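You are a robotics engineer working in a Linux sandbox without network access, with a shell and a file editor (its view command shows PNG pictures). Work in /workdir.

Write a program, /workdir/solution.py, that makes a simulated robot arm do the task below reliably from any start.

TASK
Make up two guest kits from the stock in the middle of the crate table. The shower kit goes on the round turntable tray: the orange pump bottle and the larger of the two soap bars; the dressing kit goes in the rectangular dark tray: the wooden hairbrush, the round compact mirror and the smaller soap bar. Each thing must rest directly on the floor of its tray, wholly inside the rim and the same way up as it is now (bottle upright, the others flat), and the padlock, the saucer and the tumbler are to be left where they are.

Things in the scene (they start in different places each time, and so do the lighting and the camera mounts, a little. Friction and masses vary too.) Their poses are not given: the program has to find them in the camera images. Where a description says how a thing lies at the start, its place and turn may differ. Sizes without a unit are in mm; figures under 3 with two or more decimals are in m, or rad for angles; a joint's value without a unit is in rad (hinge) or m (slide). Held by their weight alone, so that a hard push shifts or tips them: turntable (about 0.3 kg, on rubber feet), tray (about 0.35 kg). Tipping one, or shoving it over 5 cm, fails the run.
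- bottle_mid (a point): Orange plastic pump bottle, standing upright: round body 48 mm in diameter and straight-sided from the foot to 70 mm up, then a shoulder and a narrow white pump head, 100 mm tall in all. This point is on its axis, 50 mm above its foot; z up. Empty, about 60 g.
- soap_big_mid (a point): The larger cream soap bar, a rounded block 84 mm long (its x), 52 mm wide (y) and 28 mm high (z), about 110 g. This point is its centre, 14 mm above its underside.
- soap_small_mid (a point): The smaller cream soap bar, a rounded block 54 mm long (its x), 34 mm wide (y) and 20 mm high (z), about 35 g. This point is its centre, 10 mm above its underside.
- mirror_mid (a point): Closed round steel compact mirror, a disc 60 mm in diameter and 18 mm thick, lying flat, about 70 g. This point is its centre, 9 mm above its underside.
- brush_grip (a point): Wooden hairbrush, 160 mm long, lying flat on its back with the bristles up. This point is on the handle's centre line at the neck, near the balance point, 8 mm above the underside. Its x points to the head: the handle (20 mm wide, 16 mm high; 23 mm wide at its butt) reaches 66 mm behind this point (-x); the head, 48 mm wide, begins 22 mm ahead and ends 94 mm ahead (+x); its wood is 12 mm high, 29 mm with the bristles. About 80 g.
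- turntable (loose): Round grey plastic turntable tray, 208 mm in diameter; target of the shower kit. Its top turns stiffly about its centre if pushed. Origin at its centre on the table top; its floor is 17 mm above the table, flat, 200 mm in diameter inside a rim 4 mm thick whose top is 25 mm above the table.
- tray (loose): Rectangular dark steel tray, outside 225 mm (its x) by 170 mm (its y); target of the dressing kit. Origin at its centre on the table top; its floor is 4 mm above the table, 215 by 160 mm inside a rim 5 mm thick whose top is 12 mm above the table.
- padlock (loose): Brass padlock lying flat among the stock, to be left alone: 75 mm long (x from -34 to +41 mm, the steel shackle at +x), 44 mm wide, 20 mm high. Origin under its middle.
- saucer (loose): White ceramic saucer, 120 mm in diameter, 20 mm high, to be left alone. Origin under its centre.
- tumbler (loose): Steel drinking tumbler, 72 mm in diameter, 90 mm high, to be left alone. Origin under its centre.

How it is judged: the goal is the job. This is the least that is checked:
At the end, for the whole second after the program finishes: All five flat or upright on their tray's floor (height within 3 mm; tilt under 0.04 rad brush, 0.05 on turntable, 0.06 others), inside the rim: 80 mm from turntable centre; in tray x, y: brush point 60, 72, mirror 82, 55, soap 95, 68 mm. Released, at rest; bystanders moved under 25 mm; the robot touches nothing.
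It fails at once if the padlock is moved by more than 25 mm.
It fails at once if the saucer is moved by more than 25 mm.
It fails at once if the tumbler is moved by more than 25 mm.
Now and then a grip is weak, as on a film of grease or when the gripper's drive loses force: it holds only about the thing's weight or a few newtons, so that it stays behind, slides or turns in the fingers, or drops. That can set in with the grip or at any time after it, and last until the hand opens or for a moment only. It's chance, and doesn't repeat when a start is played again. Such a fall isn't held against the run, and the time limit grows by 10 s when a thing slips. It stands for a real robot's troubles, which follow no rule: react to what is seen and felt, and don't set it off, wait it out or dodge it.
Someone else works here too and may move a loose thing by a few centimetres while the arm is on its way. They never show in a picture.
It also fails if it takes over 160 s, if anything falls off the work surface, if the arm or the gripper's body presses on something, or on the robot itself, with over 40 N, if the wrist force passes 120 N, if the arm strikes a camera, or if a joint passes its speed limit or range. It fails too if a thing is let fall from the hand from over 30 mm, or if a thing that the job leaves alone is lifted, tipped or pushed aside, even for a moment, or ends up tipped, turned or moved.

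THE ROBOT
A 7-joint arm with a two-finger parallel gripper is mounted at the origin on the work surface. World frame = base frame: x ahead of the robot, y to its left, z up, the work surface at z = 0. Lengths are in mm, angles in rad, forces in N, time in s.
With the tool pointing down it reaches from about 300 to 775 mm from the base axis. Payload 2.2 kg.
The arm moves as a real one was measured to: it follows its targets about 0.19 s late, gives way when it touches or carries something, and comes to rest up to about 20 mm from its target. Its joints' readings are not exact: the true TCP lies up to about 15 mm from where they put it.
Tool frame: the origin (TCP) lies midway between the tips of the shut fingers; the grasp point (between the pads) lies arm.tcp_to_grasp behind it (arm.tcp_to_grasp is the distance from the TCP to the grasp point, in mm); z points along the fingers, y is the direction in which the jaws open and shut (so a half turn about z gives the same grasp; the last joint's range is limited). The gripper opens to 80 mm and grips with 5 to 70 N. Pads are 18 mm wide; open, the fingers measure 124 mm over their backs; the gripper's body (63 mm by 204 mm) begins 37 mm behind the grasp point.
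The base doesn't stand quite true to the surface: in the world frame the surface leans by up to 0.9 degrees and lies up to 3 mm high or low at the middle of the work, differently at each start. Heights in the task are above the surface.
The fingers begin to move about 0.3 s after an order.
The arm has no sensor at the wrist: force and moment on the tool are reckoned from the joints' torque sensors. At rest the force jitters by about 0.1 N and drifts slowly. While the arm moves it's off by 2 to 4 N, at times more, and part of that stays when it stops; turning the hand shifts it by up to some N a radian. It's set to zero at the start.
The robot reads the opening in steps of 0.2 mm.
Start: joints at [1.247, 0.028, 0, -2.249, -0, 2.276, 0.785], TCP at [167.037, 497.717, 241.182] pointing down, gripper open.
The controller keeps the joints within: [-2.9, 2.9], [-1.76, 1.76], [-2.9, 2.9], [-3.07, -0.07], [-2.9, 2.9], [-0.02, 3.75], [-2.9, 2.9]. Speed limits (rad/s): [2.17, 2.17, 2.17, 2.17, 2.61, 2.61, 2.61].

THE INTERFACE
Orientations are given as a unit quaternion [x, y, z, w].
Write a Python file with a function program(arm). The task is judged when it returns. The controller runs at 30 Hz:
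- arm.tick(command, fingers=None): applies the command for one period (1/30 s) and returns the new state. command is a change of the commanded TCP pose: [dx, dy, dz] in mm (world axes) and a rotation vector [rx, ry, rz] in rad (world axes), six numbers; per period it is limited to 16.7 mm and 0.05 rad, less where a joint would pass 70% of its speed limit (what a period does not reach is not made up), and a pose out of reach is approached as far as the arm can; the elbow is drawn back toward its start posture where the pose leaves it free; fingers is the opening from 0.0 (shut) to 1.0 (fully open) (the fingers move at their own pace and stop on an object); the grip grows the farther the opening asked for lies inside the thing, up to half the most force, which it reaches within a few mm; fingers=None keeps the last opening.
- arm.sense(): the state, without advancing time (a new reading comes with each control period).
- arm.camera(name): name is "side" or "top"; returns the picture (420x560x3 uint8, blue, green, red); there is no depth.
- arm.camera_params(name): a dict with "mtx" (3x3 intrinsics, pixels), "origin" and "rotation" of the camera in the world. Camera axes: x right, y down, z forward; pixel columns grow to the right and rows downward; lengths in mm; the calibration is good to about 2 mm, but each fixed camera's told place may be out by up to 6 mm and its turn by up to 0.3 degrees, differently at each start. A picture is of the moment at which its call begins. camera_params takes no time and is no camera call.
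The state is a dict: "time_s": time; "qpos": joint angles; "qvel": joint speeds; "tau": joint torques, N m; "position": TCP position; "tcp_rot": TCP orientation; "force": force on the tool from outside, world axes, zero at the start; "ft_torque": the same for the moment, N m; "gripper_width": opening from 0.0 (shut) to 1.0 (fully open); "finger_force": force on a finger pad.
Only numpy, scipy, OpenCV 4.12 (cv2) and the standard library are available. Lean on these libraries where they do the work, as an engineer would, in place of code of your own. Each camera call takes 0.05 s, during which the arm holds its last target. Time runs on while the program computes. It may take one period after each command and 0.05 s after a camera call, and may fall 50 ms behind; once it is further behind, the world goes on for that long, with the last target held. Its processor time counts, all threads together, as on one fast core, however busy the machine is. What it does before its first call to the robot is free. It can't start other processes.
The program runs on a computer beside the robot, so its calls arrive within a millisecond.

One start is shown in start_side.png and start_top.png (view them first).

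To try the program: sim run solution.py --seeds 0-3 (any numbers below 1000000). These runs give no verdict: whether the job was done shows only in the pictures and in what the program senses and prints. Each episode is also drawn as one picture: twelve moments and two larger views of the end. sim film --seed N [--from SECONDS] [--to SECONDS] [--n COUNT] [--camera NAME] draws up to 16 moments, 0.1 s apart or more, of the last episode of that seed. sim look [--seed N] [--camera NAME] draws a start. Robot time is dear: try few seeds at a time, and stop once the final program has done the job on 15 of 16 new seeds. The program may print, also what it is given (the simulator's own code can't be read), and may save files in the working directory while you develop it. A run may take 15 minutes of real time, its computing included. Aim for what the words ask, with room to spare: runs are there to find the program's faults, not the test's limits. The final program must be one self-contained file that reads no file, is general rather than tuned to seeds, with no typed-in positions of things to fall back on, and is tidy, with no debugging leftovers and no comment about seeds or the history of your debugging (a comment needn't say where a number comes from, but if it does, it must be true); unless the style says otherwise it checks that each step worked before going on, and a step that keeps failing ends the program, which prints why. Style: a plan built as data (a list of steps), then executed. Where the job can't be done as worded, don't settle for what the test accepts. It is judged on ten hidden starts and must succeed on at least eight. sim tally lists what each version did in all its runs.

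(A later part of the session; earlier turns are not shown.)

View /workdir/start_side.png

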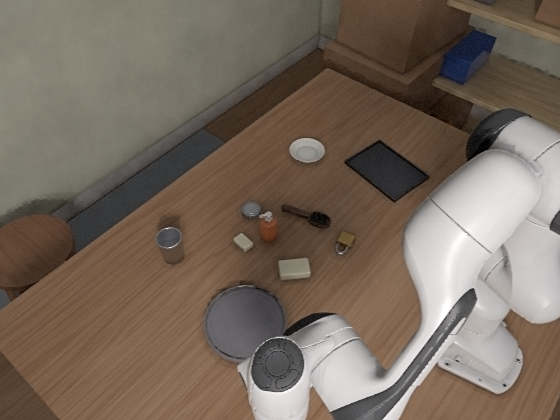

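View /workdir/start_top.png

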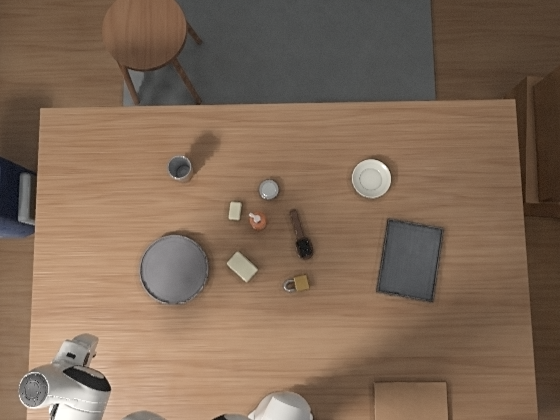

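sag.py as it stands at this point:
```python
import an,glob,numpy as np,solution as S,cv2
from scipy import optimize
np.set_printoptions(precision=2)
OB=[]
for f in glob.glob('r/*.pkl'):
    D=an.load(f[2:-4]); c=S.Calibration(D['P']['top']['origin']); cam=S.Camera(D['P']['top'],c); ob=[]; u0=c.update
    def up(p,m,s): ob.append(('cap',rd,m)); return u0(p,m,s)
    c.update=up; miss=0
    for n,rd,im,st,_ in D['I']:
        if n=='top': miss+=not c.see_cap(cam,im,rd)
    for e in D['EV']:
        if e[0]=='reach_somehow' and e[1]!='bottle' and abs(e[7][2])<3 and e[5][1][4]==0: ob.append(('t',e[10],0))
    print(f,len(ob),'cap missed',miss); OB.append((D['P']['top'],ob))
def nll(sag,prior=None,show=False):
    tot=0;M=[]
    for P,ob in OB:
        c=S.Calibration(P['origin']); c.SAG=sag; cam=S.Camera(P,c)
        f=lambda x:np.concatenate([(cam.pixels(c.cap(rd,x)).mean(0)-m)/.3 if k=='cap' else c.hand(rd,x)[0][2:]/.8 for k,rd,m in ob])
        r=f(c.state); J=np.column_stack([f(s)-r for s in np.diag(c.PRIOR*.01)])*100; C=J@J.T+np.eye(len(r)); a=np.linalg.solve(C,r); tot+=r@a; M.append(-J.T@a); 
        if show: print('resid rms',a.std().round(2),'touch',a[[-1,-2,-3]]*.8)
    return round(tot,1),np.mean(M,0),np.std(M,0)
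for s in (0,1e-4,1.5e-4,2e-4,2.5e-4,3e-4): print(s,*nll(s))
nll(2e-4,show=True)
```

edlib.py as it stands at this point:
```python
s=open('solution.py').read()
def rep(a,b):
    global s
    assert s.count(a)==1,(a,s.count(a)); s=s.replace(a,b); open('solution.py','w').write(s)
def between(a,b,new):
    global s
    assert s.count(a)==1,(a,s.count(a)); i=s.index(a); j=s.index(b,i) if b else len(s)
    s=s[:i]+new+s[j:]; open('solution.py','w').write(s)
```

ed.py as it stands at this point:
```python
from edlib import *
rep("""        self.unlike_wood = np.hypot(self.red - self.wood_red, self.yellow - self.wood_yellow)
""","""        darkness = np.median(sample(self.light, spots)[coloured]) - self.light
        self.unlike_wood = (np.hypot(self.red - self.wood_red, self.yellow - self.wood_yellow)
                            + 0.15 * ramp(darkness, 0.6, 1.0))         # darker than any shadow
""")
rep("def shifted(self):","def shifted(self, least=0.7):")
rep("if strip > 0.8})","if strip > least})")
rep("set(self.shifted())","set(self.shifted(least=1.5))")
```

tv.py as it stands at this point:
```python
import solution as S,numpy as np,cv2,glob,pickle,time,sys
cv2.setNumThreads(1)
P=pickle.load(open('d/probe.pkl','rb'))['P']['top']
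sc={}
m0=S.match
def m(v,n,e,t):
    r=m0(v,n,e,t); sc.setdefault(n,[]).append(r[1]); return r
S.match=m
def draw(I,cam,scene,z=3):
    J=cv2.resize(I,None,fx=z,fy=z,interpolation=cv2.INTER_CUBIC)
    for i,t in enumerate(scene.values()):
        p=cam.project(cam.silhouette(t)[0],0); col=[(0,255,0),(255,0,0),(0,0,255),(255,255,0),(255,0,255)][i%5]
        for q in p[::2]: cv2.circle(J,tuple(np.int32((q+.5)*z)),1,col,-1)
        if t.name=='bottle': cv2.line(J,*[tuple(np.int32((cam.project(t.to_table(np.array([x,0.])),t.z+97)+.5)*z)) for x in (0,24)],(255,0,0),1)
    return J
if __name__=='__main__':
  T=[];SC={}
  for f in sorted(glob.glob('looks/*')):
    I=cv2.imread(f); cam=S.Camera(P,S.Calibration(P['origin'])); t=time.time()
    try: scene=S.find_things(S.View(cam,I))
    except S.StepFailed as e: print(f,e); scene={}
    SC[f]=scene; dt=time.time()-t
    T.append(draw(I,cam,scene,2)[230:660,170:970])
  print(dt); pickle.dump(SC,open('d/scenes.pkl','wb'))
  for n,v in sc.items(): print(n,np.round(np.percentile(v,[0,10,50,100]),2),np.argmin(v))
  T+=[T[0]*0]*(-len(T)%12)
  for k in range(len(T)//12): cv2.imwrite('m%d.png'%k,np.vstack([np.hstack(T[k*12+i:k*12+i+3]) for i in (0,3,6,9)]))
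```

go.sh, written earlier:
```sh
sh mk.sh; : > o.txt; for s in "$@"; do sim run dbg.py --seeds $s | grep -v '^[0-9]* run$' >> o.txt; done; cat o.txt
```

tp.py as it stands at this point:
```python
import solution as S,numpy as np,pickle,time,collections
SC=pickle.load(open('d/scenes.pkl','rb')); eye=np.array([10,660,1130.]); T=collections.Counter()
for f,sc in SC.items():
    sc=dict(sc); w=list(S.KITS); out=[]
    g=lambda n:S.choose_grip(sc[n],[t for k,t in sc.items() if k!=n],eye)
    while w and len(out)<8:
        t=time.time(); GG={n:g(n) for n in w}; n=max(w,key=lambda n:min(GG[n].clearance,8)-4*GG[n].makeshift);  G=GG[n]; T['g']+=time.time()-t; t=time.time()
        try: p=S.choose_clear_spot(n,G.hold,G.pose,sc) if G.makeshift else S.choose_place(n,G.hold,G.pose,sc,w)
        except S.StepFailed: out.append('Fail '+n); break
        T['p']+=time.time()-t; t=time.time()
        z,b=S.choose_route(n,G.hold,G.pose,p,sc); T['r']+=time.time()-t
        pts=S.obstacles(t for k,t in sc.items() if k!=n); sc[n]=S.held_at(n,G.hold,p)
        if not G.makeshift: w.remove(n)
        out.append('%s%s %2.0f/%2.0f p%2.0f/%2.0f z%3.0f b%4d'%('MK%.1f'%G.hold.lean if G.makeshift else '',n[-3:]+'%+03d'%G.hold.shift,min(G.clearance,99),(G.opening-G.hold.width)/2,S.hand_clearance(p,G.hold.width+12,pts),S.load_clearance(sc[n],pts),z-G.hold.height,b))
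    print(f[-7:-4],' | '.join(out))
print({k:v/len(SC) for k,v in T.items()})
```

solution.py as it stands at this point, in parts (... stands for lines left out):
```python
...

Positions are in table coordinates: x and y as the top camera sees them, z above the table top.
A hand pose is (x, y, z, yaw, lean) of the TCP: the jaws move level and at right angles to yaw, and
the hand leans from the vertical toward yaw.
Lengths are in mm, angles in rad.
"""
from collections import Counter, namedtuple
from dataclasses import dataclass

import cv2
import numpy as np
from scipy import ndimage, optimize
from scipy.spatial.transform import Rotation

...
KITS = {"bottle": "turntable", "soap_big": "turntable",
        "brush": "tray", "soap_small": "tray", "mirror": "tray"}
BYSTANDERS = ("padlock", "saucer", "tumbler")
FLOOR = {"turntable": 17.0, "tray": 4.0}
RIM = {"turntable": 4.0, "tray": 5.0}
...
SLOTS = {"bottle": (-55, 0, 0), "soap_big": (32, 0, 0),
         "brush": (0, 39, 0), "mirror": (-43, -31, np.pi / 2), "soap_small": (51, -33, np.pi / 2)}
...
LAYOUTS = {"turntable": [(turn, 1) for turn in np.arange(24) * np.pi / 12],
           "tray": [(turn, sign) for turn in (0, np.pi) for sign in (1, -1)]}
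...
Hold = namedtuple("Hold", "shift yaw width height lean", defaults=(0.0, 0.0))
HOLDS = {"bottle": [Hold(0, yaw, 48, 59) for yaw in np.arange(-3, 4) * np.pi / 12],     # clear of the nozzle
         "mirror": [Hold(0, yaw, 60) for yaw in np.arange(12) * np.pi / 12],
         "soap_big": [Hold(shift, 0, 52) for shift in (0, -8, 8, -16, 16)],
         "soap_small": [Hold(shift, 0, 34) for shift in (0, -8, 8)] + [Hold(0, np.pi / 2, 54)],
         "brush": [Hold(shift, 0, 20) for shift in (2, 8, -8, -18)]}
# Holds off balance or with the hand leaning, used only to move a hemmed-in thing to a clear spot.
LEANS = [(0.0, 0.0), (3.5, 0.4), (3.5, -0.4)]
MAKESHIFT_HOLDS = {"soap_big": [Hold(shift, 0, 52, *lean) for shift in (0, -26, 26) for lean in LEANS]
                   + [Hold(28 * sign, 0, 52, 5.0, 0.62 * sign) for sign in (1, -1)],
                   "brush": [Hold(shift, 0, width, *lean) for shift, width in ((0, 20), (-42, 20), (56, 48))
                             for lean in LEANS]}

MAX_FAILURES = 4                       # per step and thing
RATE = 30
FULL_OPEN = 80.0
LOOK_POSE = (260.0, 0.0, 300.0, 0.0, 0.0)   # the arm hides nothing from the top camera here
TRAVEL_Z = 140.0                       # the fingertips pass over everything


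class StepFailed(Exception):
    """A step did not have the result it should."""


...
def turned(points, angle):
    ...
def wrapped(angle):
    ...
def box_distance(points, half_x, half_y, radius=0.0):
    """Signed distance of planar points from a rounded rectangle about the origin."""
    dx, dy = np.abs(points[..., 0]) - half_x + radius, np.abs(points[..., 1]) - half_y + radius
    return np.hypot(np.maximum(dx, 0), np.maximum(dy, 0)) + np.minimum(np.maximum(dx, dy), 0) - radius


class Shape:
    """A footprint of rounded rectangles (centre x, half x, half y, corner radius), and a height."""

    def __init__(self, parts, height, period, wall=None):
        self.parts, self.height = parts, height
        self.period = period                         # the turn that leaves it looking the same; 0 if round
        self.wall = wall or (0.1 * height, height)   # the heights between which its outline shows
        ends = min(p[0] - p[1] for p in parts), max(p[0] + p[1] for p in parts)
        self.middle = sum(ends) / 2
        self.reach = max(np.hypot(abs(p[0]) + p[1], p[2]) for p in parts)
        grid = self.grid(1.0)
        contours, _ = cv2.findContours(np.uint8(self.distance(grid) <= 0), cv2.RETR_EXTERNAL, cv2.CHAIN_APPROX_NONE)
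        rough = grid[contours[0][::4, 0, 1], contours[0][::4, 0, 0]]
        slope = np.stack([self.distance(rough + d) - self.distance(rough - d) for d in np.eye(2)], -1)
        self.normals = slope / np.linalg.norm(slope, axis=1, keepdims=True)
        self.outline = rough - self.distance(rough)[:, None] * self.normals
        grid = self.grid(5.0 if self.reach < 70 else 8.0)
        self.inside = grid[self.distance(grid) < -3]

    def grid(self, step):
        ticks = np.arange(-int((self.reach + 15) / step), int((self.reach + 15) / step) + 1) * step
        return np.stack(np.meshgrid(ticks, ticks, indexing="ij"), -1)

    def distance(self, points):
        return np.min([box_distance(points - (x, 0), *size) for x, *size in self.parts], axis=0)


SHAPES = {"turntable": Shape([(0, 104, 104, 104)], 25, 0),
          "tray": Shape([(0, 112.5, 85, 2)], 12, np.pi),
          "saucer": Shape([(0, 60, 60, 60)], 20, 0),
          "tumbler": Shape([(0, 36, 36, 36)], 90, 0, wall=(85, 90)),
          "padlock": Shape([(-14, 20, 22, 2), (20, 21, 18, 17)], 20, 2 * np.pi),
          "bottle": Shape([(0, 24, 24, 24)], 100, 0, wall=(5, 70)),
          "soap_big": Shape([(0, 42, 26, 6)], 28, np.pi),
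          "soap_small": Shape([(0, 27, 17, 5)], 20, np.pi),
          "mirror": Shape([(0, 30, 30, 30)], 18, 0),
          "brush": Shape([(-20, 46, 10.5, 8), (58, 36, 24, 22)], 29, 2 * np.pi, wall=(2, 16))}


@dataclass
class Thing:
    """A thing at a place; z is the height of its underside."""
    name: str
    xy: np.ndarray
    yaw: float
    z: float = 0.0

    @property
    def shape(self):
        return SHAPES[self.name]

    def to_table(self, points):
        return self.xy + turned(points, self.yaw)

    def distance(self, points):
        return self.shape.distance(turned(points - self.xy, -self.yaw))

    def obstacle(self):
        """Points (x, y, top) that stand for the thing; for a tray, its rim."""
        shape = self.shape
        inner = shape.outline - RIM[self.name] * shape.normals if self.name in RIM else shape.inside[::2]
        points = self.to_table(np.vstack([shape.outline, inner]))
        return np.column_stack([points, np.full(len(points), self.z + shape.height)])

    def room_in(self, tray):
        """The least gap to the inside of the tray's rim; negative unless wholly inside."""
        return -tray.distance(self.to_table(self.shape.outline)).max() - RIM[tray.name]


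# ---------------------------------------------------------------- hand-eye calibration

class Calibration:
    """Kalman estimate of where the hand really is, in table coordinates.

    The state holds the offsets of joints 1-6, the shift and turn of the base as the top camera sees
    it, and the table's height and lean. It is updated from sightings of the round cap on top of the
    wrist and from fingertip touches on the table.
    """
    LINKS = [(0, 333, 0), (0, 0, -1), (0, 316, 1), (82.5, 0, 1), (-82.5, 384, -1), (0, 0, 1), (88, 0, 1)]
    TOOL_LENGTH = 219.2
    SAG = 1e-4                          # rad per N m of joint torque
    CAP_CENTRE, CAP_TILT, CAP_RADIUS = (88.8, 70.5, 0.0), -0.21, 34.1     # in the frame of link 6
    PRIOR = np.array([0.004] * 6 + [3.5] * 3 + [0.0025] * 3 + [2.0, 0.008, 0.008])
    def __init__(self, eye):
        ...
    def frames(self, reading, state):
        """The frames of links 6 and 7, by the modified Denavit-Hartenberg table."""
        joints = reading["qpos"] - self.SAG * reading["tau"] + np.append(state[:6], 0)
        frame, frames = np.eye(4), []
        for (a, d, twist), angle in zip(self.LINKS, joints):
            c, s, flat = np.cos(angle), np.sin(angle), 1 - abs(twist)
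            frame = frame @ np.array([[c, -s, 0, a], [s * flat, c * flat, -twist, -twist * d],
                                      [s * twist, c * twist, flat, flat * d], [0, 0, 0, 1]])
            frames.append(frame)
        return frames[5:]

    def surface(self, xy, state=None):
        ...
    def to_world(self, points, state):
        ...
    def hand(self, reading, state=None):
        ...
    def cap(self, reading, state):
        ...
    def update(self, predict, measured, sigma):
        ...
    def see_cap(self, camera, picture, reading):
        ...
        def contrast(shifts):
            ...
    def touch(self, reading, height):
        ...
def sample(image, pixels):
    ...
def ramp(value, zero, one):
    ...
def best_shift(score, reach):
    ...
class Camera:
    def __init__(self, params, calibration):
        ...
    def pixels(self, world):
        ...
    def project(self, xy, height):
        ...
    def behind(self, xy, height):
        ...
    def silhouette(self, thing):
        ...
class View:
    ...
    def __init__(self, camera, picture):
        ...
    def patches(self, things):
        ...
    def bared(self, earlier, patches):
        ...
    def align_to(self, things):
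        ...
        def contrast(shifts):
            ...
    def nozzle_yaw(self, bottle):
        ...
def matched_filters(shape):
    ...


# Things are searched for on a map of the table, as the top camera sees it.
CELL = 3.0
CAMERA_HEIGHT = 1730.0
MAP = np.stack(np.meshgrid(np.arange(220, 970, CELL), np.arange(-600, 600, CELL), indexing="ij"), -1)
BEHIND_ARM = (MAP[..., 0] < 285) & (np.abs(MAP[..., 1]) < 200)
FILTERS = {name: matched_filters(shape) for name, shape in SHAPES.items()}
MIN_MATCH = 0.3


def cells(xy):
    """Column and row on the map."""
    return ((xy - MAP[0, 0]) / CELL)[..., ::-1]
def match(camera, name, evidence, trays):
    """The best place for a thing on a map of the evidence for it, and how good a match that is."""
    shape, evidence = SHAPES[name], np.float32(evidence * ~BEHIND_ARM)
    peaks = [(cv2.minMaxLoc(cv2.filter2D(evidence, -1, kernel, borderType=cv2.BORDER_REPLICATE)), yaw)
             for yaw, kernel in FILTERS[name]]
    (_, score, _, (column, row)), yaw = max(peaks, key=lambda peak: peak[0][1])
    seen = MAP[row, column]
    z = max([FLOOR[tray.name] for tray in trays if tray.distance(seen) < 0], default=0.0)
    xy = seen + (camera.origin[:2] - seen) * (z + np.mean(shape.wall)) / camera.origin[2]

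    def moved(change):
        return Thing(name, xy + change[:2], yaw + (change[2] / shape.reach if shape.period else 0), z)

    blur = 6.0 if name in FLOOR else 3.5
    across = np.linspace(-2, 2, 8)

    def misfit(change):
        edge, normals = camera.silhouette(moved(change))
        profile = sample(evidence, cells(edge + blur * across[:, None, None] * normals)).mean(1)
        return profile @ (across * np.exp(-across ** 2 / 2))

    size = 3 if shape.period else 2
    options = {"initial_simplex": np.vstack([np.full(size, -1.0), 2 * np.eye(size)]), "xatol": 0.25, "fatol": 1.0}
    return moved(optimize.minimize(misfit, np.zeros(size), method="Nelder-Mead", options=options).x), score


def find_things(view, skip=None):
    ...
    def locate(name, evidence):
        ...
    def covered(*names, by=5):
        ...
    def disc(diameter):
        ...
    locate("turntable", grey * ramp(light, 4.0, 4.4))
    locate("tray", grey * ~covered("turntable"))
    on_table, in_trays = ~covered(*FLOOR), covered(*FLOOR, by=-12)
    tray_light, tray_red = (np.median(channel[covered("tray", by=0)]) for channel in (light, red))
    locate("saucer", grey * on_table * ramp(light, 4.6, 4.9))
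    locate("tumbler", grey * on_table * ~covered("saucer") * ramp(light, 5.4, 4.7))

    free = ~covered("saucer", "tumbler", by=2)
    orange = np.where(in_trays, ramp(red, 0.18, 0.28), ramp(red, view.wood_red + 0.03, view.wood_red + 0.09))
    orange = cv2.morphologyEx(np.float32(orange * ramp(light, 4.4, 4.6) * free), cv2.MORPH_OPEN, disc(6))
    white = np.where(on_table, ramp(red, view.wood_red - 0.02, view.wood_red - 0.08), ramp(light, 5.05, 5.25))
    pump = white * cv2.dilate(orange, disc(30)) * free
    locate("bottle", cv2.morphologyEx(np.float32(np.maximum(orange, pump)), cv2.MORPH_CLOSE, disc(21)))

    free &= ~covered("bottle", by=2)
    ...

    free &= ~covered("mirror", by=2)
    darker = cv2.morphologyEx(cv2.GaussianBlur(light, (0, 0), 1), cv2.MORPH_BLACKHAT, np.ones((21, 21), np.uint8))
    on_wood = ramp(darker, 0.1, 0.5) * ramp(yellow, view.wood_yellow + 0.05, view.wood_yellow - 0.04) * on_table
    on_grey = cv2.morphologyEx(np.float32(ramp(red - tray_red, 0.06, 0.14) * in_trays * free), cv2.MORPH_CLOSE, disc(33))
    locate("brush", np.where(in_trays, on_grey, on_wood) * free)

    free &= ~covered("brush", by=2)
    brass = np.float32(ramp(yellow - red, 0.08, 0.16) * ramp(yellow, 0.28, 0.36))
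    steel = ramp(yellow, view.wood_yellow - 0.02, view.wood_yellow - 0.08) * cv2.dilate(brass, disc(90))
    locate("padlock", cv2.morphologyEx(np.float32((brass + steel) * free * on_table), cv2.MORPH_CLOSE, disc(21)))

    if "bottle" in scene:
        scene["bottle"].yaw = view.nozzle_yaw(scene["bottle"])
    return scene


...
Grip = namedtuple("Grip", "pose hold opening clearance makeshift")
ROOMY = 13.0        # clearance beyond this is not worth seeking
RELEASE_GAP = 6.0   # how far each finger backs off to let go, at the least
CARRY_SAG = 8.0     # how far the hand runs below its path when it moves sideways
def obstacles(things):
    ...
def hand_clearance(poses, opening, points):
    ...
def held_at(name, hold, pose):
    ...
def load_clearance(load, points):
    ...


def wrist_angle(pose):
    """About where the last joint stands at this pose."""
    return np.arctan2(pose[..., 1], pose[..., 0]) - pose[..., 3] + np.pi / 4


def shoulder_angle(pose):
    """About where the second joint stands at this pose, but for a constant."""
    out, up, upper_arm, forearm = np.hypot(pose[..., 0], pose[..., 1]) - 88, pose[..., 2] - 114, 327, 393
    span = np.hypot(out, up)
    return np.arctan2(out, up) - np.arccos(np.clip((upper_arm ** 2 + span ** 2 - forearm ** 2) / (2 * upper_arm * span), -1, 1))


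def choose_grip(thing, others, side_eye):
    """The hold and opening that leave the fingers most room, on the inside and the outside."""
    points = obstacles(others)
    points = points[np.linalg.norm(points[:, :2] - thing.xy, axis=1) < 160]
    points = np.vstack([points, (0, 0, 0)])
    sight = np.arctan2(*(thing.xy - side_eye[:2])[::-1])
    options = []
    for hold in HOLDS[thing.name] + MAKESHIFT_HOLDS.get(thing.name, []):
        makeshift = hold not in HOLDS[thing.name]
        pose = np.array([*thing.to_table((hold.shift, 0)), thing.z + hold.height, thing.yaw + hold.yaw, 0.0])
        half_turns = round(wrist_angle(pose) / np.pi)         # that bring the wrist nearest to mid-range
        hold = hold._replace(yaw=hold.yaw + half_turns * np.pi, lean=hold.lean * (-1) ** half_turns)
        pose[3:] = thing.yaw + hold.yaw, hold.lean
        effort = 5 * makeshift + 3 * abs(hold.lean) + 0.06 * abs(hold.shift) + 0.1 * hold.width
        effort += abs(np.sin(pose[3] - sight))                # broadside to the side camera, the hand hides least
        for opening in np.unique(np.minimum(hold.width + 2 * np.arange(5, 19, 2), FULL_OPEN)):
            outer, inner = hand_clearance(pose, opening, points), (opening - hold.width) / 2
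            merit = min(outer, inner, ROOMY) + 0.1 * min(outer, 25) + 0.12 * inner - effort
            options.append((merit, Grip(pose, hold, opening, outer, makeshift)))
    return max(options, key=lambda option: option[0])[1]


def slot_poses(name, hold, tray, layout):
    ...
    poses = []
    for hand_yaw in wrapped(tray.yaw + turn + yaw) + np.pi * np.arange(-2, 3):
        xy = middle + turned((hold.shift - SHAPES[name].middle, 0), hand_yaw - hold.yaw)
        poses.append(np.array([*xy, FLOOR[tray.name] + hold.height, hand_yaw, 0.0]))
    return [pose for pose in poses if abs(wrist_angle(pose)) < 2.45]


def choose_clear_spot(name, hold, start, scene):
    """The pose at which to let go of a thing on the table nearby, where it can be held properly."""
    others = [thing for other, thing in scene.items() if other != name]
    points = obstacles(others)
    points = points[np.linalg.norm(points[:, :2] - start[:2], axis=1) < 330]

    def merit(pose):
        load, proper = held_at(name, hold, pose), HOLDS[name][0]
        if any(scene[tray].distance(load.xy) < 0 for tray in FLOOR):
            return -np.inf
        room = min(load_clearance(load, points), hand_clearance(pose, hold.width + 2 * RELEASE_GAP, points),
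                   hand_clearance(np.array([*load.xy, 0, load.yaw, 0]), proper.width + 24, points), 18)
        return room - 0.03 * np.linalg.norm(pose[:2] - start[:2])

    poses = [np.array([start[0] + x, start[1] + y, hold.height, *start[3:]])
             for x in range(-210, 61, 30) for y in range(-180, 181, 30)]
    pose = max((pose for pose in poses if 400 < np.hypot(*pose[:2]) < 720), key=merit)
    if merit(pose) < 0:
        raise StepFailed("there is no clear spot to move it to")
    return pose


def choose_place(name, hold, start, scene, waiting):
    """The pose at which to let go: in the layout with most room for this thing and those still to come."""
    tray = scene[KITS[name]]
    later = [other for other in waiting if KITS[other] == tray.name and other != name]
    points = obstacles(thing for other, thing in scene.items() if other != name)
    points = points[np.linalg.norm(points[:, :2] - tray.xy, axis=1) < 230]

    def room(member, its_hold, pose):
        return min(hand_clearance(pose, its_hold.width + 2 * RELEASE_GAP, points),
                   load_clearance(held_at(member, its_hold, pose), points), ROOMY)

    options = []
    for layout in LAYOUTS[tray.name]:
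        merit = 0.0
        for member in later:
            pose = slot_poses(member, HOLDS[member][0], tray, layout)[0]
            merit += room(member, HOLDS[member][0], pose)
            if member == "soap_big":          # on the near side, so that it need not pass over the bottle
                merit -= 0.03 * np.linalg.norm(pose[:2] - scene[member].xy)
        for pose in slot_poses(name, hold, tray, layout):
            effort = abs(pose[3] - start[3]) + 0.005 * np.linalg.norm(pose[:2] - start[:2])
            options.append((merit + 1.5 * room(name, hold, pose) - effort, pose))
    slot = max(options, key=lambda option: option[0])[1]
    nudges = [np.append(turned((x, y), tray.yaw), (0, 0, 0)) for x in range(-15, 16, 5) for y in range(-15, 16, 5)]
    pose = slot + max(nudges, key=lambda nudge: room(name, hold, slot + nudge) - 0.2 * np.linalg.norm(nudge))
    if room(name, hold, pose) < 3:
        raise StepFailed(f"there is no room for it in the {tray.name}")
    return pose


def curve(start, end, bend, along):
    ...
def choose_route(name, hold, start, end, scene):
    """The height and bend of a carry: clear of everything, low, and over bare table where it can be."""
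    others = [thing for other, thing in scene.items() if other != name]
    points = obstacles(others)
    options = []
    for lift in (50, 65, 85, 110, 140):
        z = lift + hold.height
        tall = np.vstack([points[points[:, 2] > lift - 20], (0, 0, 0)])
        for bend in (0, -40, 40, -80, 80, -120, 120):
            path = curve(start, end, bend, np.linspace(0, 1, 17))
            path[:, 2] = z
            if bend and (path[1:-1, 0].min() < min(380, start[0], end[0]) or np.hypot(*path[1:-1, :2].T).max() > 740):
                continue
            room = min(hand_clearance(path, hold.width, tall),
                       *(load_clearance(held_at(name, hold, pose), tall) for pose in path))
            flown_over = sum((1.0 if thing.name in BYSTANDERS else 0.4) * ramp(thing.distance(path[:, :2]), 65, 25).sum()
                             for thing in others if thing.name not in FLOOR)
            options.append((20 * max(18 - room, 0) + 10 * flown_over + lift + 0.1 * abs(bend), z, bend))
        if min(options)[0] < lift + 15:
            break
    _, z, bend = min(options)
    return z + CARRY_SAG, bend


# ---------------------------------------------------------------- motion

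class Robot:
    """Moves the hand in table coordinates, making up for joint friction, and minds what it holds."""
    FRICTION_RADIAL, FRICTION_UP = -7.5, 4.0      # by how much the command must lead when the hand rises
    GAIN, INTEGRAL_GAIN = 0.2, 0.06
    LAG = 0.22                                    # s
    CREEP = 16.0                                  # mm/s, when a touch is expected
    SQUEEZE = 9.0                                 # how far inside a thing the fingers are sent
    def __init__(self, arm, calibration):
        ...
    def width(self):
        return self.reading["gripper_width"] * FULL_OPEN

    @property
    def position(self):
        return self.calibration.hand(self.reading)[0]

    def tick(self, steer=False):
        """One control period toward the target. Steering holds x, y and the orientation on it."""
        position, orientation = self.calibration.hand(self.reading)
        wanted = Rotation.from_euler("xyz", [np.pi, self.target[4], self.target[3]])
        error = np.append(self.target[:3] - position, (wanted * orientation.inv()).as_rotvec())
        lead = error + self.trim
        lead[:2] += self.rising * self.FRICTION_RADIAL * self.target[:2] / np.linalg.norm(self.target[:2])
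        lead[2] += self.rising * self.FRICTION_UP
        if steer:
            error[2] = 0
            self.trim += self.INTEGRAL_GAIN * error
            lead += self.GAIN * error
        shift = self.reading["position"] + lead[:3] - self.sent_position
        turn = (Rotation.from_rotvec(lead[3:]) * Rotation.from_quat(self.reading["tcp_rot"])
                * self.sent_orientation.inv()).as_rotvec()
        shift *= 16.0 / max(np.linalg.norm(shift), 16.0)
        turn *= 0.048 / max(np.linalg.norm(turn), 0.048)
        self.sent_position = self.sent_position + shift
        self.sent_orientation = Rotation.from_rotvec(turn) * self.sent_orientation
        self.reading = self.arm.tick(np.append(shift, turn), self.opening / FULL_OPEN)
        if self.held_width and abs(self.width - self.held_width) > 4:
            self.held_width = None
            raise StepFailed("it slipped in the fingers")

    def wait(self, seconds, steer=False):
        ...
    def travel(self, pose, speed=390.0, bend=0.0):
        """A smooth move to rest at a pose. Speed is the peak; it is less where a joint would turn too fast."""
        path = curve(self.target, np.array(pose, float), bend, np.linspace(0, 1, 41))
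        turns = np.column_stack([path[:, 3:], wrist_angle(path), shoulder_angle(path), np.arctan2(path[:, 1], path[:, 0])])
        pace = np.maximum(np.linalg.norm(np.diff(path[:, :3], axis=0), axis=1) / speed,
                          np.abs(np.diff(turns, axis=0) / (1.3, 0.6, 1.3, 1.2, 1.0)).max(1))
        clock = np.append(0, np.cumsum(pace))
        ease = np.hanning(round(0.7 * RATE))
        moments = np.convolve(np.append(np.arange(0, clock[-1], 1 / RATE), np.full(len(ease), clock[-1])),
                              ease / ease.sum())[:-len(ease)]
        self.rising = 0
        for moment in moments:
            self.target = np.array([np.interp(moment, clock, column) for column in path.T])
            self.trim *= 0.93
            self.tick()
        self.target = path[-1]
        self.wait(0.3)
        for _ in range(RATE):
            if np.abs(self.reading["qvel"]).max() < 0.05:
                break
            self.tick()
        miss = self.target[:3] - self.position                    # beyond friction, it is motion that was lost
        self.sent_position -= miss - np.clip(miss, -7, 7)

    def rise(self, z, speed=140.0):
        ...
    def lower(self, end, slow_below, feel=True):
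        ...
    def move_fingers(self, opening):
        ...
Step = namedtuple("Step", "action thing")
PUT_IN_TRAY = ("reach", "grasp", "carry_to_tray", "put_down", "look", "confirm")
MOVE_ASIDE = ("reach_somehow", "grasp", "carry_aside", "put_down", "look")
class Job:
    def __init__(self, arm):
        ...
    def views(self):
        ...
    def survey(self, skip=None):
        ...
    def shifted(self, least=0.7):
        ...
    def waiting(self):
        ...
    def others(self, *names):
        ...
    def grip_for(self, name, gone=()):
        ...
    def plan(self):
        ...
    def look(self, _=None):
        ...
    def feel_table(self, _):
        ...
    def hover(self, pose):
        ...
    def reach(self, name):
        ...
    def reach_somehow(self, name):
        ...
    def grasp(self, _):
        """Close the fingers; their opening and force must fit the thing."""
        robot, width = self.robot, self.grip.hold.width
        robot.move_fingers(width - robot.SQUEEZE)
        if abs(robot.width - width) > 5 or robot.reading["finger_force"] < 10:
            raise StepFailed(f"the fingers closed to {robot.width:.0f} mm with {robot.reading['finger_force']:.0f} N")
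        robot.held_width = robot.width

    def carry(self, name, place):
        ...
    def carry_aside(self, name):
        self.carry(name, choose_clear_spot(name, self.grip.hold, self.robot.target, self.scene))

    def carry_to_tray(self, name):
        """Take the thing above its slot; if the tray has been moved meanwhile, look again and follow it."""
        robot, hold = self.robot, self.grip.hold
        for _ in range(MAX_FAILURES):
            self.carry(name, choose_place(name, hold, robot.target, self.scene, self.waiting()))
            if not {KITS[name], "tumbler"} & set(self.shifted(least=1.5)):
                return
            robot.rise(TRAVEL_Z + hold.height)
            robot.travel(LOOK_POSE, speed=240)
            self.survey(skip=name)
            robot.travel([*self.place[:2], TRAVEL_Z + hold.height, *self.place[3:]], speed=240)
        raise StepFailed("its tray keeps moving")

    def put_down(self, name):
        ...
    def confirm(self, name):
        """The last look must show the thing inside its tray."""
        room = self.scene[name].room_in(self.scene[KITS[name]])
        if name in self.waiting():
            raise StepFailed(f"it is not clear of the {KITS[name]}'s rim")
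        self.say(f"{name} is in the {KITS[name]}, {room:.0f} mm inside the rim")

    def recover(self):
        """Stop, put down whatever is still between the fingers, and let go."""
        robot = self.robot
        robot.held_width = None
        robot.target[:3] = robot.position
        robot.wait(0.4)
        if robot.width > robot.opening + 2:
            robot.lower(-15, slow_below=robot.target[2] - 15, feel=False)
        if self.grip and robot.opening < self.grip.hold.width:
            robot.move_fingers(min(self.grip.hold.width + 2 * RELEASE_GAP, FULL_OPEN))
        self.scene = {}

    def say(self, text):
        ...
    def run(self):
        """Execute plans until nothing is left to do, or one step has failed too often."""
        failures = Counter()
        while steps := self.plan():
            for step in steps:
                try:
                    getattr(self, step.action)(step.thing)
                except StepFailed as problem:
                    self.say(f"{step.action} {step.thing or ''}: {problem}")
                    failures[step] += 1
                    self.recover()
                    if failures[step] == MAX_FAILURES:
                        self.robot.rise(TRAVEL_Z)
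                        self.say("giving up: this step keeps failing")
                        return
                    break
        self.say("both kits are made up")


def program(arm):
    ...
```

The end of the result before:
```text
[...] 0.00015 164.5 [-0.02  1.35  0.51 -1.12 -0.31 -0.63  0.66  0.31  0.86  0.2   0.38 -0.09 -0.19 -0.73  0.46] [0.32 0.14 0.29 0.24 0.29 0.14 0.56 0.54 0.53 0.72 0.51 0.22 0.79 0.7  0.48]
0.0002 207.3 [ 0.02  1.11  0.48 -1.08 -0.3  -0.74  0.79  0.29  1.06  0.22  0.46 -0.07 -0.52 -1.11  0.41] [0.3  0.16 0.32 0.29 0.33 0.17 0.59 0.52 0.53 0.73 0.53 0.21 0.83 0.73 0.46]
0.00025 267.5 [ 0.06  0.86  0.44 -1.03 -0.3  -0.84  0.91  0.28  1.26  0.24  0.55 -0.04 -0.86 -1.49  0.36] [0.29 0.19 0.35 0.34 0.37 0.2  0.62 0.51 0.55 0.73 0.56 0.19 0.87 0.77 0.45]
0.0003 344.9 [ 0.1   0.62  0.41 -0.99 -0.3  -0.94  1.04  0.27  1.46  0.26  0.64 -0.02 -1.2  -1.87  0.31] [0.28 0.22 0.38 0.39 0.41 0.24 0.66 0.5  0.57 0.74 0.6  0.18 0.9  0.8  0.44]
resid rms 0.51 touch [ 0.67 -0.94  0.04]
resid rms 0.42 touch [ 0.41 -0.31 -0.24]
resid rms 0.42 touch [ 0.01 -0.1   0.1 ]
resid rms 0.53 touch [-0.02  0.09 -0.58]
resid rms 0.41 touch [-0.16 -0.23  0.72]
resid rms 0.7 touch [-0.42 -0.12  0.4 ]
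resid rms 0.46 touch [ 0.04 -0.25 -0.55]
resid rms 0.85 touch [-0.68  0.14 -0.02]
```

```bash
cd /workdir; sed -i '/^def nll/,$d' sag.py; cat >> sag.py <<'E'
def resid(p):
    out=[]
    for P,ob in OB:
        c=S.Calibration(P['origin']); c.SAG=p[6]*1e-4; c.CAP_CENTRE=np.array([88.8,70.5,0])+p[7:10]; cam=S.Camera(P,c); x0=np.r_[p[:6]*1e-3,np.zeros(9)]
        f=lambda x:np.concatenate([(cam.pixels(c.cap(rd,x)).mean(0)-m)/.3 if k=='cap' else c.hand(rd,x)[0][2:]/.8 for k,rd,m in ob])
        r=f(x0)
        if id(ob) not in W:
            pr=c.PRIOR.copy(); pr[:6]=.002; J=np.column_stack([f(x0+s)-r for s in np.diag(pr*.01)])*100; W[id(ob)]=np.linalg.inv(np.linalg.cholesky(J@J.T+np.eye(len(r))))
        out.append(W[id(ob)]@r)
    return np.r_[np.concatenate(out),p[:6]/8,p[6]/1,p[7:10]/1.5]
W={}
s=optimize.least_squares(resid,np.zeros(10),diff_step=None); print(s.x,2*s.cost,np.sqrt(np.diag(np.linalg.inv(s.jac.T@s.jac))))
E
python3 sag.py | tail -1
```

```text
[-1.1   8.48  2.17 -4.92 -5.77 -4.15  0.33  0.03  0.81  0.09] 81.77684656824786 [1.32 1.67 1.74 1.11 5.39 5.89 0.22 0.48 0.71 0.57]
```

```bash
cd /workdir; cat > ed.py <<'E'
from edlib import *
import edlib
rep("    SAG = 1e-4                          # rad per N m of joint torque\n","    USUAL_OFFSETS = np.array([-1, 9.5, 2, -5.3, -2, -2, 0]) * 1e-3      # of the joints' readings, as measured\n")
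rep('- self.SAG * reading["tau"]',"+ self.USUAL_OFFSETS"); rep("[0.004] * 6","[0.003] * 6")
between("def shoulder_angle(","def choose_grip",'''def arm_angles(pose):
    """About where the shoulder and the elbow stand at this pose, but for constants; the elbow is straight at 0."""
    upper_arm, forearm, shoulder_height, wrist_offset = 327, 393, 333, 88
    lean = pose[..., 4] * np.cos(pose[..., 3] - np.arctan2(pose[..., 1], pose[..., 0]))     # its outward part
    flange = pose[..., :2] + Calibration.TOOL_LENGTH * np.sin(pose[..., 4:]) * turned((1, 0), pose[..., 3])
    out = np.linalg.norm(flange, axis=-1) - wrist_offset * np.cos(lean)
    up = pose[..., 2] + Calibration.TOOL_LENGTH * np.cos(pose[..., 4]) + wrist_offset * np.sin(lean) - shoulder_height
    elbow = np.arccos(np.clip((out ** 2 + up ** 2 - upper_arm ** 2 - forearm ** 2) / (2 * upper_arm * forearm), -1, 1))
    return np.arctan2(out, up) - np.arctan2(forearm * np.sin(elbow), upper_arm + forearm * np.cos(elbow)), elbow


def within_reach(pose):
    """Whether the elbow stays well bent here and above; a leaning hand also needs room toward the base."""
    elbow = min(arm_angles(pose)[1], arm_angles(np.array([*pose[:2], TRAVEL_Z, *pose[3:]]))[1])
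    return elbow > 0.4 and np.hypot(*pose[:2]) > (500 if pose[4] else 310)


''')
rep("        effort = 5 * makeshift +","        effort = 100 * (not within_reach(pose)) + 5 * makeshift +")
rep("100 * (not within_reach(pose)) + 5 * makeshift + 3 * abs(hold.lean) + 0.06 * abs(hold.shift) + 0.1 * hold.width","100 * (not within_reach(pose)) + 5 * makeshift + 3 * abs(hold.lean)\n        effort += 0.06 * abs(hold.shift) + 0.1 * hold.width")
between("def choose_clear_spot(","def choose_place",'''def choose_clear_spot(name, hold, start, scene, wanted):
    """The nearest pose at which to let go of a thing so that it has the wanted room for a proper hold."""
    points = obstacles(thing for other, thing in scene.items() if other != name)
    points = points[np.linalg.norm(points[:, :2] - start[:2], axis=1) < 380]
    shifts = sorted(np.mgrid[-180:181:30, -180:181:30].reshape(2, -1).T, key=np.linalg.norm)
    best = (3.0, None)
    for shift in shifts:
        pose = np.array([*(start[:2] + shift), hold.height, *start[3:]])
        pose[2] += floor_under(held_at(name, hold, pose).xy, [scene[tray] for tray in FLOOR])
        if pose[0] < 360 or not within_reach(pose):
            continue
        load = held_at(name, hold, pose)
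        room = min(load_clearance(load, points), hand_clearance(pose, hold.width + 2 * RELEASE_GAP, points),
                   hand_clearance(np.array([*load.xy, load.z + HOLDS[name][0].height, load.yaw, 0]),
                                  HOLDS[name][0].width + 20, points))
        if room > wanted:
            return pose
        best = max(best, (room, pose), key=lambda option: option[0])
    if best[1] is None:
        raise StepFailed("there is no clear spot to move it to")
    return best[1]


''')
rep("    z = max([FLOOR[tray.name] for tray in trays if tray.distance(seen) < 0], default=0.0)\n","    z = floor_under(seen, trays)\n")
rep('''

# ---------------------------------------------------------------- hand-eye''','''

def floor_under(xy, trays):
    """The height of what a thing at this place would rest on."""
    return max([FLOOR[tray.name] for tray in trays if tray.distance(xy) < 0], default=0.0)


# ---------------------------------------------------------------- hand-eye''')
rep("self.robot.target, self.scene))","self.robot.target, self.scene, wanted=18))")
between("    def tick(self, steer","        lead = error + self.trim",'''    def error(self):
        """The shift and the turn from where the hand is to its target."""
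        position, orientation = self.calibration.hand(self.reading)
        wanted = Rotation.from_euler("xyz", [np.pi, self.target[4], self.target[3]])
        return np.append(self.target[:3] - position, (wanted * orientation.inv()).as_rotvec())

    def tick(self, steer=False):
        """One control period toward the target. Steering holds x, y and the orientation on it."""
        error = self.error()
''')
rep('''        if self.held_width and abs(self.width - self.held_width) > 4:
            self.held_width = None
            raise StepFailed("it slipped in the fingers")
''','''        if self.held_width and (abs(self.width - self.held_width) > 4 or self.reading["finger_force"] < WEAK_GRIP):
            self.held_width = None
            raise StepFailed("the grip gave way")
''')
rep('robot.reading["finger_force"] < 10:','robot.reading["finger_force"] < WEAK_GRIP:')
rep("FULL_OPEN = 80.0\n","FULL_OPEN = 80.0\nWEAK_GRIP = 8.0                        # N on a pad\n")
rep("wrist_angle(path), shoulder_angle(path), np.arctan2(path[:, 1], path[:, 0])])","wrist_angle(path), *arm_angles(path), np.arctan2(path[:, 1], path[:, 0])])")
rep("np.abs(np.diff(turns, axis=0) / (1.3, 0.6, 1.3, 1.2, 1.0)).max(1))","np.abs(np.diff(turns, axis=0) / self.TURN_RATES).max(1))")
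rep("    LAG = 0.22 ","    TURN_RATES = (1.3, 0.6, 1.3, 1.2, 1.2, 1.0)   # rad/s of yaw, lean, wrist, shoulder, elbow and base\n    LAG = 0.22 ")
between("        miss = self.target[:3]","    def rise",'''        miss = self.error()
        lost = miss - np.clip(miss, -self.STICTION, self.STICTION)      # motion that the controller dropped
        self.sent_position = self.sent_position - lost[:3]
        self.sent_orientation = Rotation.from_rotvec(-lost[3:]) * self.sent_orientation
        if np.linalg.norm(miss[:3]) > 30 or np.linalg.norm(miss[3:]) > 0.15:
            raise StepFailed(f"the hand stopped {np.linalg.norm(miss[:3]):.0f} mm from where it was sent")

    def stop(self):
        """Come to rest about where the hand is."""
        self.held_width, self.rising = None, 0
        self.target[:3] += 0.6 * (self.position - self.target[:3])
        self.wait(0.4)

''')
rep("    GAIN, INTEGRAL_GAIN","    STICTION = np.array([8.0] * 3 + [0.04] * 3)   # how far friction may hold the hand off its target\n    GAIN, INTEGRAL_GAIN")
between("    def recover(self):","    def say",'''    def recover(self, name):
        """Stop, put down safely whatever is still between the fingers, and let go."""
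        robot = self.robot
        robot.stop()
        if name and self.grip and robot.opening < self.grip.hold.width:
            hold = self.grip.hold
            if robot.width > robot.opening + 2:
                load = held_at(name, hold, robot.target)
                load.z = floor_under(load.xy, [self.scene[tray] for tray in FLOOR])
                with suppress(StepFailed):
                    if robot.target[2] - hold.height > 30 and load_clearance(load, obstacles(self.others(name))) < 6:
                        spot = choose_clear_spot(name, hold, robot.target, self.scene, wanted=8)
                        robot.travel([*spot[:2], *robot.target[2:]], speed=150)
                robot.lower(hold.height - 10, slow_below=load.z + hold.height + 20, feel=False)
            robot.move_fingers(self.grip.opening)
        self.scene = {}

''')
rep("self.recover()","self.recover(step.thing)")
rep("from dataclasses","from contextlib import suppress\nfrom dataclasses")
E
python3 ed.py; sed -i 's/G.pose,sc) if/G.pose,sc,18) if/' tp.py; python3 tp.py > tp.txt; grep -E 'MK|(tle|big|ush|all|ror)... +(-[0-9]+|[0-7])/|Fail' tp.txt; python3 - <<'E'
import pickle,solution as S,numpy as np
SC=pickle.load(open('d/scenes.pkl','rb'))
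print(np.percentile([np.hypot(*sc[n].xy) for sc in SC.values() for n in S.KITS],[0,1,50,99,100]))
for r in (700,750,770,790): print(r,S.arm_angles(np.array([r,0,140,0,0.])))
E
```

```text
t05 tle+00 52/16 p51/21 z 58 b   0 | big+00 26/14 p30/19 z 58 b   0 | all+00 17/13 p14/30 z 58 b -40 | ror+00 99/10 p 9/19 z 58 b  40 | MK-0.0ush+56 31/16 p56/63 z 58 b   0 | ush+02 37/17 p14/22 z 58 b  40
t15 tle+00 47/16 p51/21 z 58 b  80 | big+00 26/14 p30/19 z 58 b   0 | all+00 16/17 p19/20 z 58 b -40 | ror+00 30/10 p14/19 z 58 b   0 | MK-0.4ush+56 10/16 p25/35 z 58 b   0 | ush+02 34/17 p11/16 z 58 b -80
t23 tle+00 41/16 p51/21 z 58 b -80 | ush+08 10/11 p16/22 z 58 b  40 | all+00 28/17 p17/16 z 73 b 120 | ror+00 34/10 p14/19 z 73 b -80 | big+00  5/ 5 p24/14 z 58 b -40
t35 tle+00 43/16 p51/21 z 58 b 120 | ush+02 93/17 p16/22 z 58 b   0 | all+00 20/17 p17/16 z 73 b   0 | ror+00 24/10 p14/19 z 73 b   0 | MK0.0big+26 -4/14 p27/102 z 73 b   0 | big+00 26/14 p24/14 z 73 b   0
t43 tle+00 39/16 p51/21 z 58 b  40 | all+00 18/17 p19/20 z 58 b -80 | ror+00 22/10 p14/19 z 58 b   0 | big+00 85/14 p24/14 z 58 b   0 | MK-0.0ush-42 15/17 p26/51 z 73 b   0 | ush+02 26/17 p11/16 z 73 b  80
072 tle+00 39/16 p51/21 z 58 b   0 | big+00 23/14 p24/14 z 58 b-120 | all+00 27/17 p19/20 z 58 b   0 | ror+00 99/10 p14/19 z 58 b -40 | MK-0.0ush+56 40/16 p75/25 z 58 b   0 | ush+08 27/17 p15/16 z 73 b -40
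086 tle+00 40/16 p51/21 z 58 b  40 | big+08 26/14 p24/21 z 58 b  40 | all+00 40/17 p19/20 z 58 b   0 | ror+00 30/10 p14/19 z 58 b -40 | MK-0.4ush-42 17/17 p33/56 z 58 b   0 | ush+02 35/17 p11/16 z 58 b -80
087 tle+00 40/16 p51/21 z 58 b   0 | ush+02 28/17 p16/22 z 58 b -80 | all+00 26/17 p17/16 z 73 b -80 | ror+00 34/10 p14/19 z 73 b   0 | big+16  7/ 9 p25/19 z 58 b   0
109 tle+00 41/16 p51/21 z 58 b   0 | ush+02 40/17 p16/22 z 58 b  40 | all+00 37/17 p17/16 z 73 b -40 | ror+00 85/10 p14/19 z 73 b 120 | MK-0.6big-28  5/14 p34/23 z 73 b   0 | big+00 26/14 p31/21 z 58 b  40
119 tle+00 30/16 p51/21 z 58 b   0 | big+00 26/14 p24/14 z 58 b   0 | all+00 21/17 p19/20 z 58 b  80 | ror+00 26/10 p14/19 z 58 b -80 | MK-0.4ush+00 18/17 p35/79 z 58 b   0 | ush+08 26/17 p15/16 z 58 b   0
128 tle+00 39/16 p51/21 z 58 b -40 | big+00 27/14 p30/19 z 58 b  40 | all+00 21/13 p14/30 z 58 b-120 | ror+00 37/10 p 9/19 z 58 b   0 | MK-0.4ush-42  5/17 p40/97 z 58 b   0 | ush+02 29/17 p14/22 z 58 b 120
133 tle+00 31/16 p51/21 z 58 b -40 | big+00 34/14 p24/14 z 73 b -40 | all+00 99/17 p19/20 z 58 b   0 | ror+00 51/10 p14/19 z 58 b   0 | MK0.4ush+56 13/16 p18/43 z 93 b   0 | ush+02 18/17 p11/16 z 58 b  80
140 tle+00 39/16 p51/21 z 58 b -80 | big+00 26/14 p32/21 z 58 b   0 | all+00 17/13 p14/30 z 58 b  80 | ror+00 42/10 p 9/19 z 58 b -40 | MK-0.0ush-42 24/17 p33/51 z 58 b   0 | ush+02 20/17 p14/22 z 58 b   0
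156 tle+00 39/16 p51/21 z 58 b   0 | ush+02 26/17 p16/22 z 58 b   0 | all+00 42/17 p17/16 z 73 b  40 | ror+00 26/10 p14/19 z 73 b -80 | MK0.4big+26 24/14 p57/29 z 58 b   0 | big+00 21/14 p24/14 z148 b   0
165 tle+00 99/16 p51/21 z 58 b   0 | ush+02 66/17 p16/22 z 58 b  40 | all+00 24/13 p14/26 z 73 b 120 | ror+00 95/10 p 9/19 z 73 b   0 | MK-0.6big-28 11/14 p37/85 z 58 b  40 | big+00 31/14 p24/14 z 58 b   0
173 tle+00 39/16 p51/21 z 58 b -80 | big+00 17/14 p32/21 z 58 b   0 | all+00 17/17 p19/20 z 58 b -40 | ror+00 26/10 p14/19 z 58 b   0 | MK-0.0ush-42  9/17 p37/51 z 73 b   0 | ush+02 27/17 p11/16 z 58 b -40
[ 406.31828396  422.65322679  581.00122634  734.29415097 1026.67364543]
700 (np.float64(0.9151744790574126), np.float64(1.111890188888832))
750 (np.float64(1.08796426622165), np.float64(0.8081925897285885))
770 (np.float64(1.1758895039541803), np.float64(0.6511474108397848))
790 (np.float64(1.2908588388644284), np.float64(0.4438992654796984))
```

```bash
cd /workdir; cat > ed.py <<'E'
from edlib import *
between("LEANS = ","MAX_FAILURES",'''# A leaning hand stands on the edge of its fingertips, which lifts the TCP.
MAKESHIFT_HOLDS = {
    "soap_big": [Hold(side * 28, 0, 52, 9 * np.sin(lean), side * lean) for side in (1, -1) for lean in (0, 0.25, 0.4, 0.6)],
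    "brush": [Hold(shift, 0, width, 9 * np.sin(abs(lean)), lean)
              for shift, width in ((0, 20), (-42, 20), (56, 48)) for lean in (0, 0.25, -0.25, 0.4, -0.4)]}

''')
E
python3 ed.py; python3 tp.py | grep -E 'MK|Fail' | grep -oE '^...|MK.{16}|Fail.*' | paste - -; python3 - <<'E'
import pickle,solution as S,numpy as np
SC=pickle.load(open('d/scenes.pkl','rb'))
for f,sc in SC.items():
    for n,t in sc.items():
        if np.hypot(*t.xy)>(760 if n in S.KITS else 900) or t.xy[0]<350: print(f,n,t.xy.round())
E
```

```text
t05	MK-0.0ush+56 31/16
t15	MK-0.2ush+56 12/16
t35	MK0.2big+28  6/14 
t43	MK-0.0ush-42 15/17
072	MK-0.0ush+56 40/16
086	MK-0.4ush-42 17/17
109	MK-0.6big-28  4/14
119	MK-0.4ush+00 18/17
128	MK-0.4ush-42  5/17
133	MK0.2ush+56 14/13 
140	MK-0.0ush-42 24/17
156	MK0.4big+28 26/14 
165	MK-0.6big-28 10/14
173	MK0.2ush-42 19/17 
looks/u058.png padlock [ 340. -175.]
looks/u060.png saucer [ 898. -208.]
looks/u093.png padlock [325.  40.]
looks/u159.png padlock [317. 121.]
looks/u166.png padlock [344.  85.]
looks/u173.png tray [348. 369.]
looks/u177.png brush [964. 114.]
looks/u180.png padlock [ 311. -118.]
looks/u190.png brush [962. 360.]
```

```bash
cd /workdir; cat > ed.py <<'E'
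from edlib import *
rep("FILTERS = {","NEAR_ENOUGH = np.linalg.norm(MAP, axis=-1) < 860        # for anything that the arm is to move\nFILTERS = {")
rep('    free = ~covered("saucer", "tumbler", by=2)\n','    free = NEAR_ENOUGH & ~covered("saucer", "tumbler", by=2)\n')
rep('''    free &= ~covered("brush", by=2)
''','''    free = ~covered(*scene, by=2)
''')
rep("(brass + steel) * free * on_table","(brass + steel) * free")
E
python3 ed.py; python3 tv.py; python3 - <<'E'
import pickle,solution as S,numpy as np
SC=pickle.load(open('d/scenes.pkl','rb'))
for f,sc in SC.items():
    for a in sc:
        for b in sc:
            if a<b and sc[a].distance(sc[b].to_table(sc[b].shape.outline)).min()<8: print(f,a,b,sc[a].distance(sc[b].to_table(sc[b].shape.outline)).min().round())
E
sh go.sh 35 165 128
```

```text
0.6477963924407959
turntable [0.78 0.87 0.91 0.96] 151
tray [0.67 0.74 0.79 0.89] 67
saucer [0.9  0.94 0.96 0.99] 37
tumbler [0.69 0.77 0.84 0.93] 64
bottle [0.45 0.57 0.67 0.85] 179
soap_big [0.91 0.92 0.95 0.98] 107
soap_small [0.88 0.91 0.94 0.98] 98
mirror [0.86 0.89 0.92 0.95] 10
brush [0.37 0.57 0.62 0.75] 173
padlock [0.63 0.78 0.85 0.9 ] 29
seed 35: ran (118.09 s, 4.59 s of it while the program computed)
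  peaks (forces smoothed over 0.04 s; joint_speed as a share of its limit): {'wrist_N': 10.41, 'joint_speed': 0.67}; upsets: ['bottle was moved 22 mm at 4.1 s']
  printed:
      6.4 s  feel_table : moved meanwhile: bottle
     34.1 s  bottle is in the turntable, 24 mm inside the rim
     49.6 s  brush is in the tray, 18 mm inside the rim
     66.6 s  soap_small is in the tray, 19 mm inside the rim
     83.8 s  mirror is in the tray, 19 mm inside the rim
    116.6 s  soap_big is in the turntable, 19 mm inside the rim
    116.6 s  both kits are made up
    /workdir/r/373644.pkl
seed 35 drawn, picture: /workdir/pics/film_17_35.png
seed 165: ran (112.05 s, 4.02 s of it while the program computed)
  peaks (forces smoothed over 0.04 s; joint_speed as a share of its limit): {'wrist_N': 10.92, 'joint_speed': 0.69}
  printed:
     24.7 s  bottle is in the turntable, 23 mm inside the rim
     41.7 s  brush is in the tray, 17 mm inside the rim
     59.0 s  soap_small is in the tray, 31 mm inside the rim
     75.4 s  mirror is in the tray, 19 mm inside the rim
     91.0 s  look soap_big: the hand stopped 75 mm from where it was sent
    110.5 s  soap_big is in the turntable, 22 mm inside the rim
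    110.5 s  both kits are made up
    /workdir/r/351842.pkl
seed 165 drawn, picture: /workdir/pics/film_18_165.png
seed 128: ran (114.53 s, 3.47 s of it while the program computed)
  peaks (forces smoothed over 0.04 s; joint_speed as a share of its limit): {'wrist_N': 8.1, 'joint_speed': 0.68}
  printed:
     30.1 s  bottle is in the turntable, 18 mm inside the rim
     45.2 s  soap_big is in the turntable, 25 mm inside the rim
     62.7 s  soap_small is in the tray, 30 mm inside the rim
     78.9 s  mirror is in the tray, 19 mm inside the rim
    113.1 s  brush is in the tray, 23 mm inside the rim
    113.1 s  both kits are made up
    /workdir/r/394019.pkl
seed 128 drawn, picture: /workdir/pics/film_19_128.png
```

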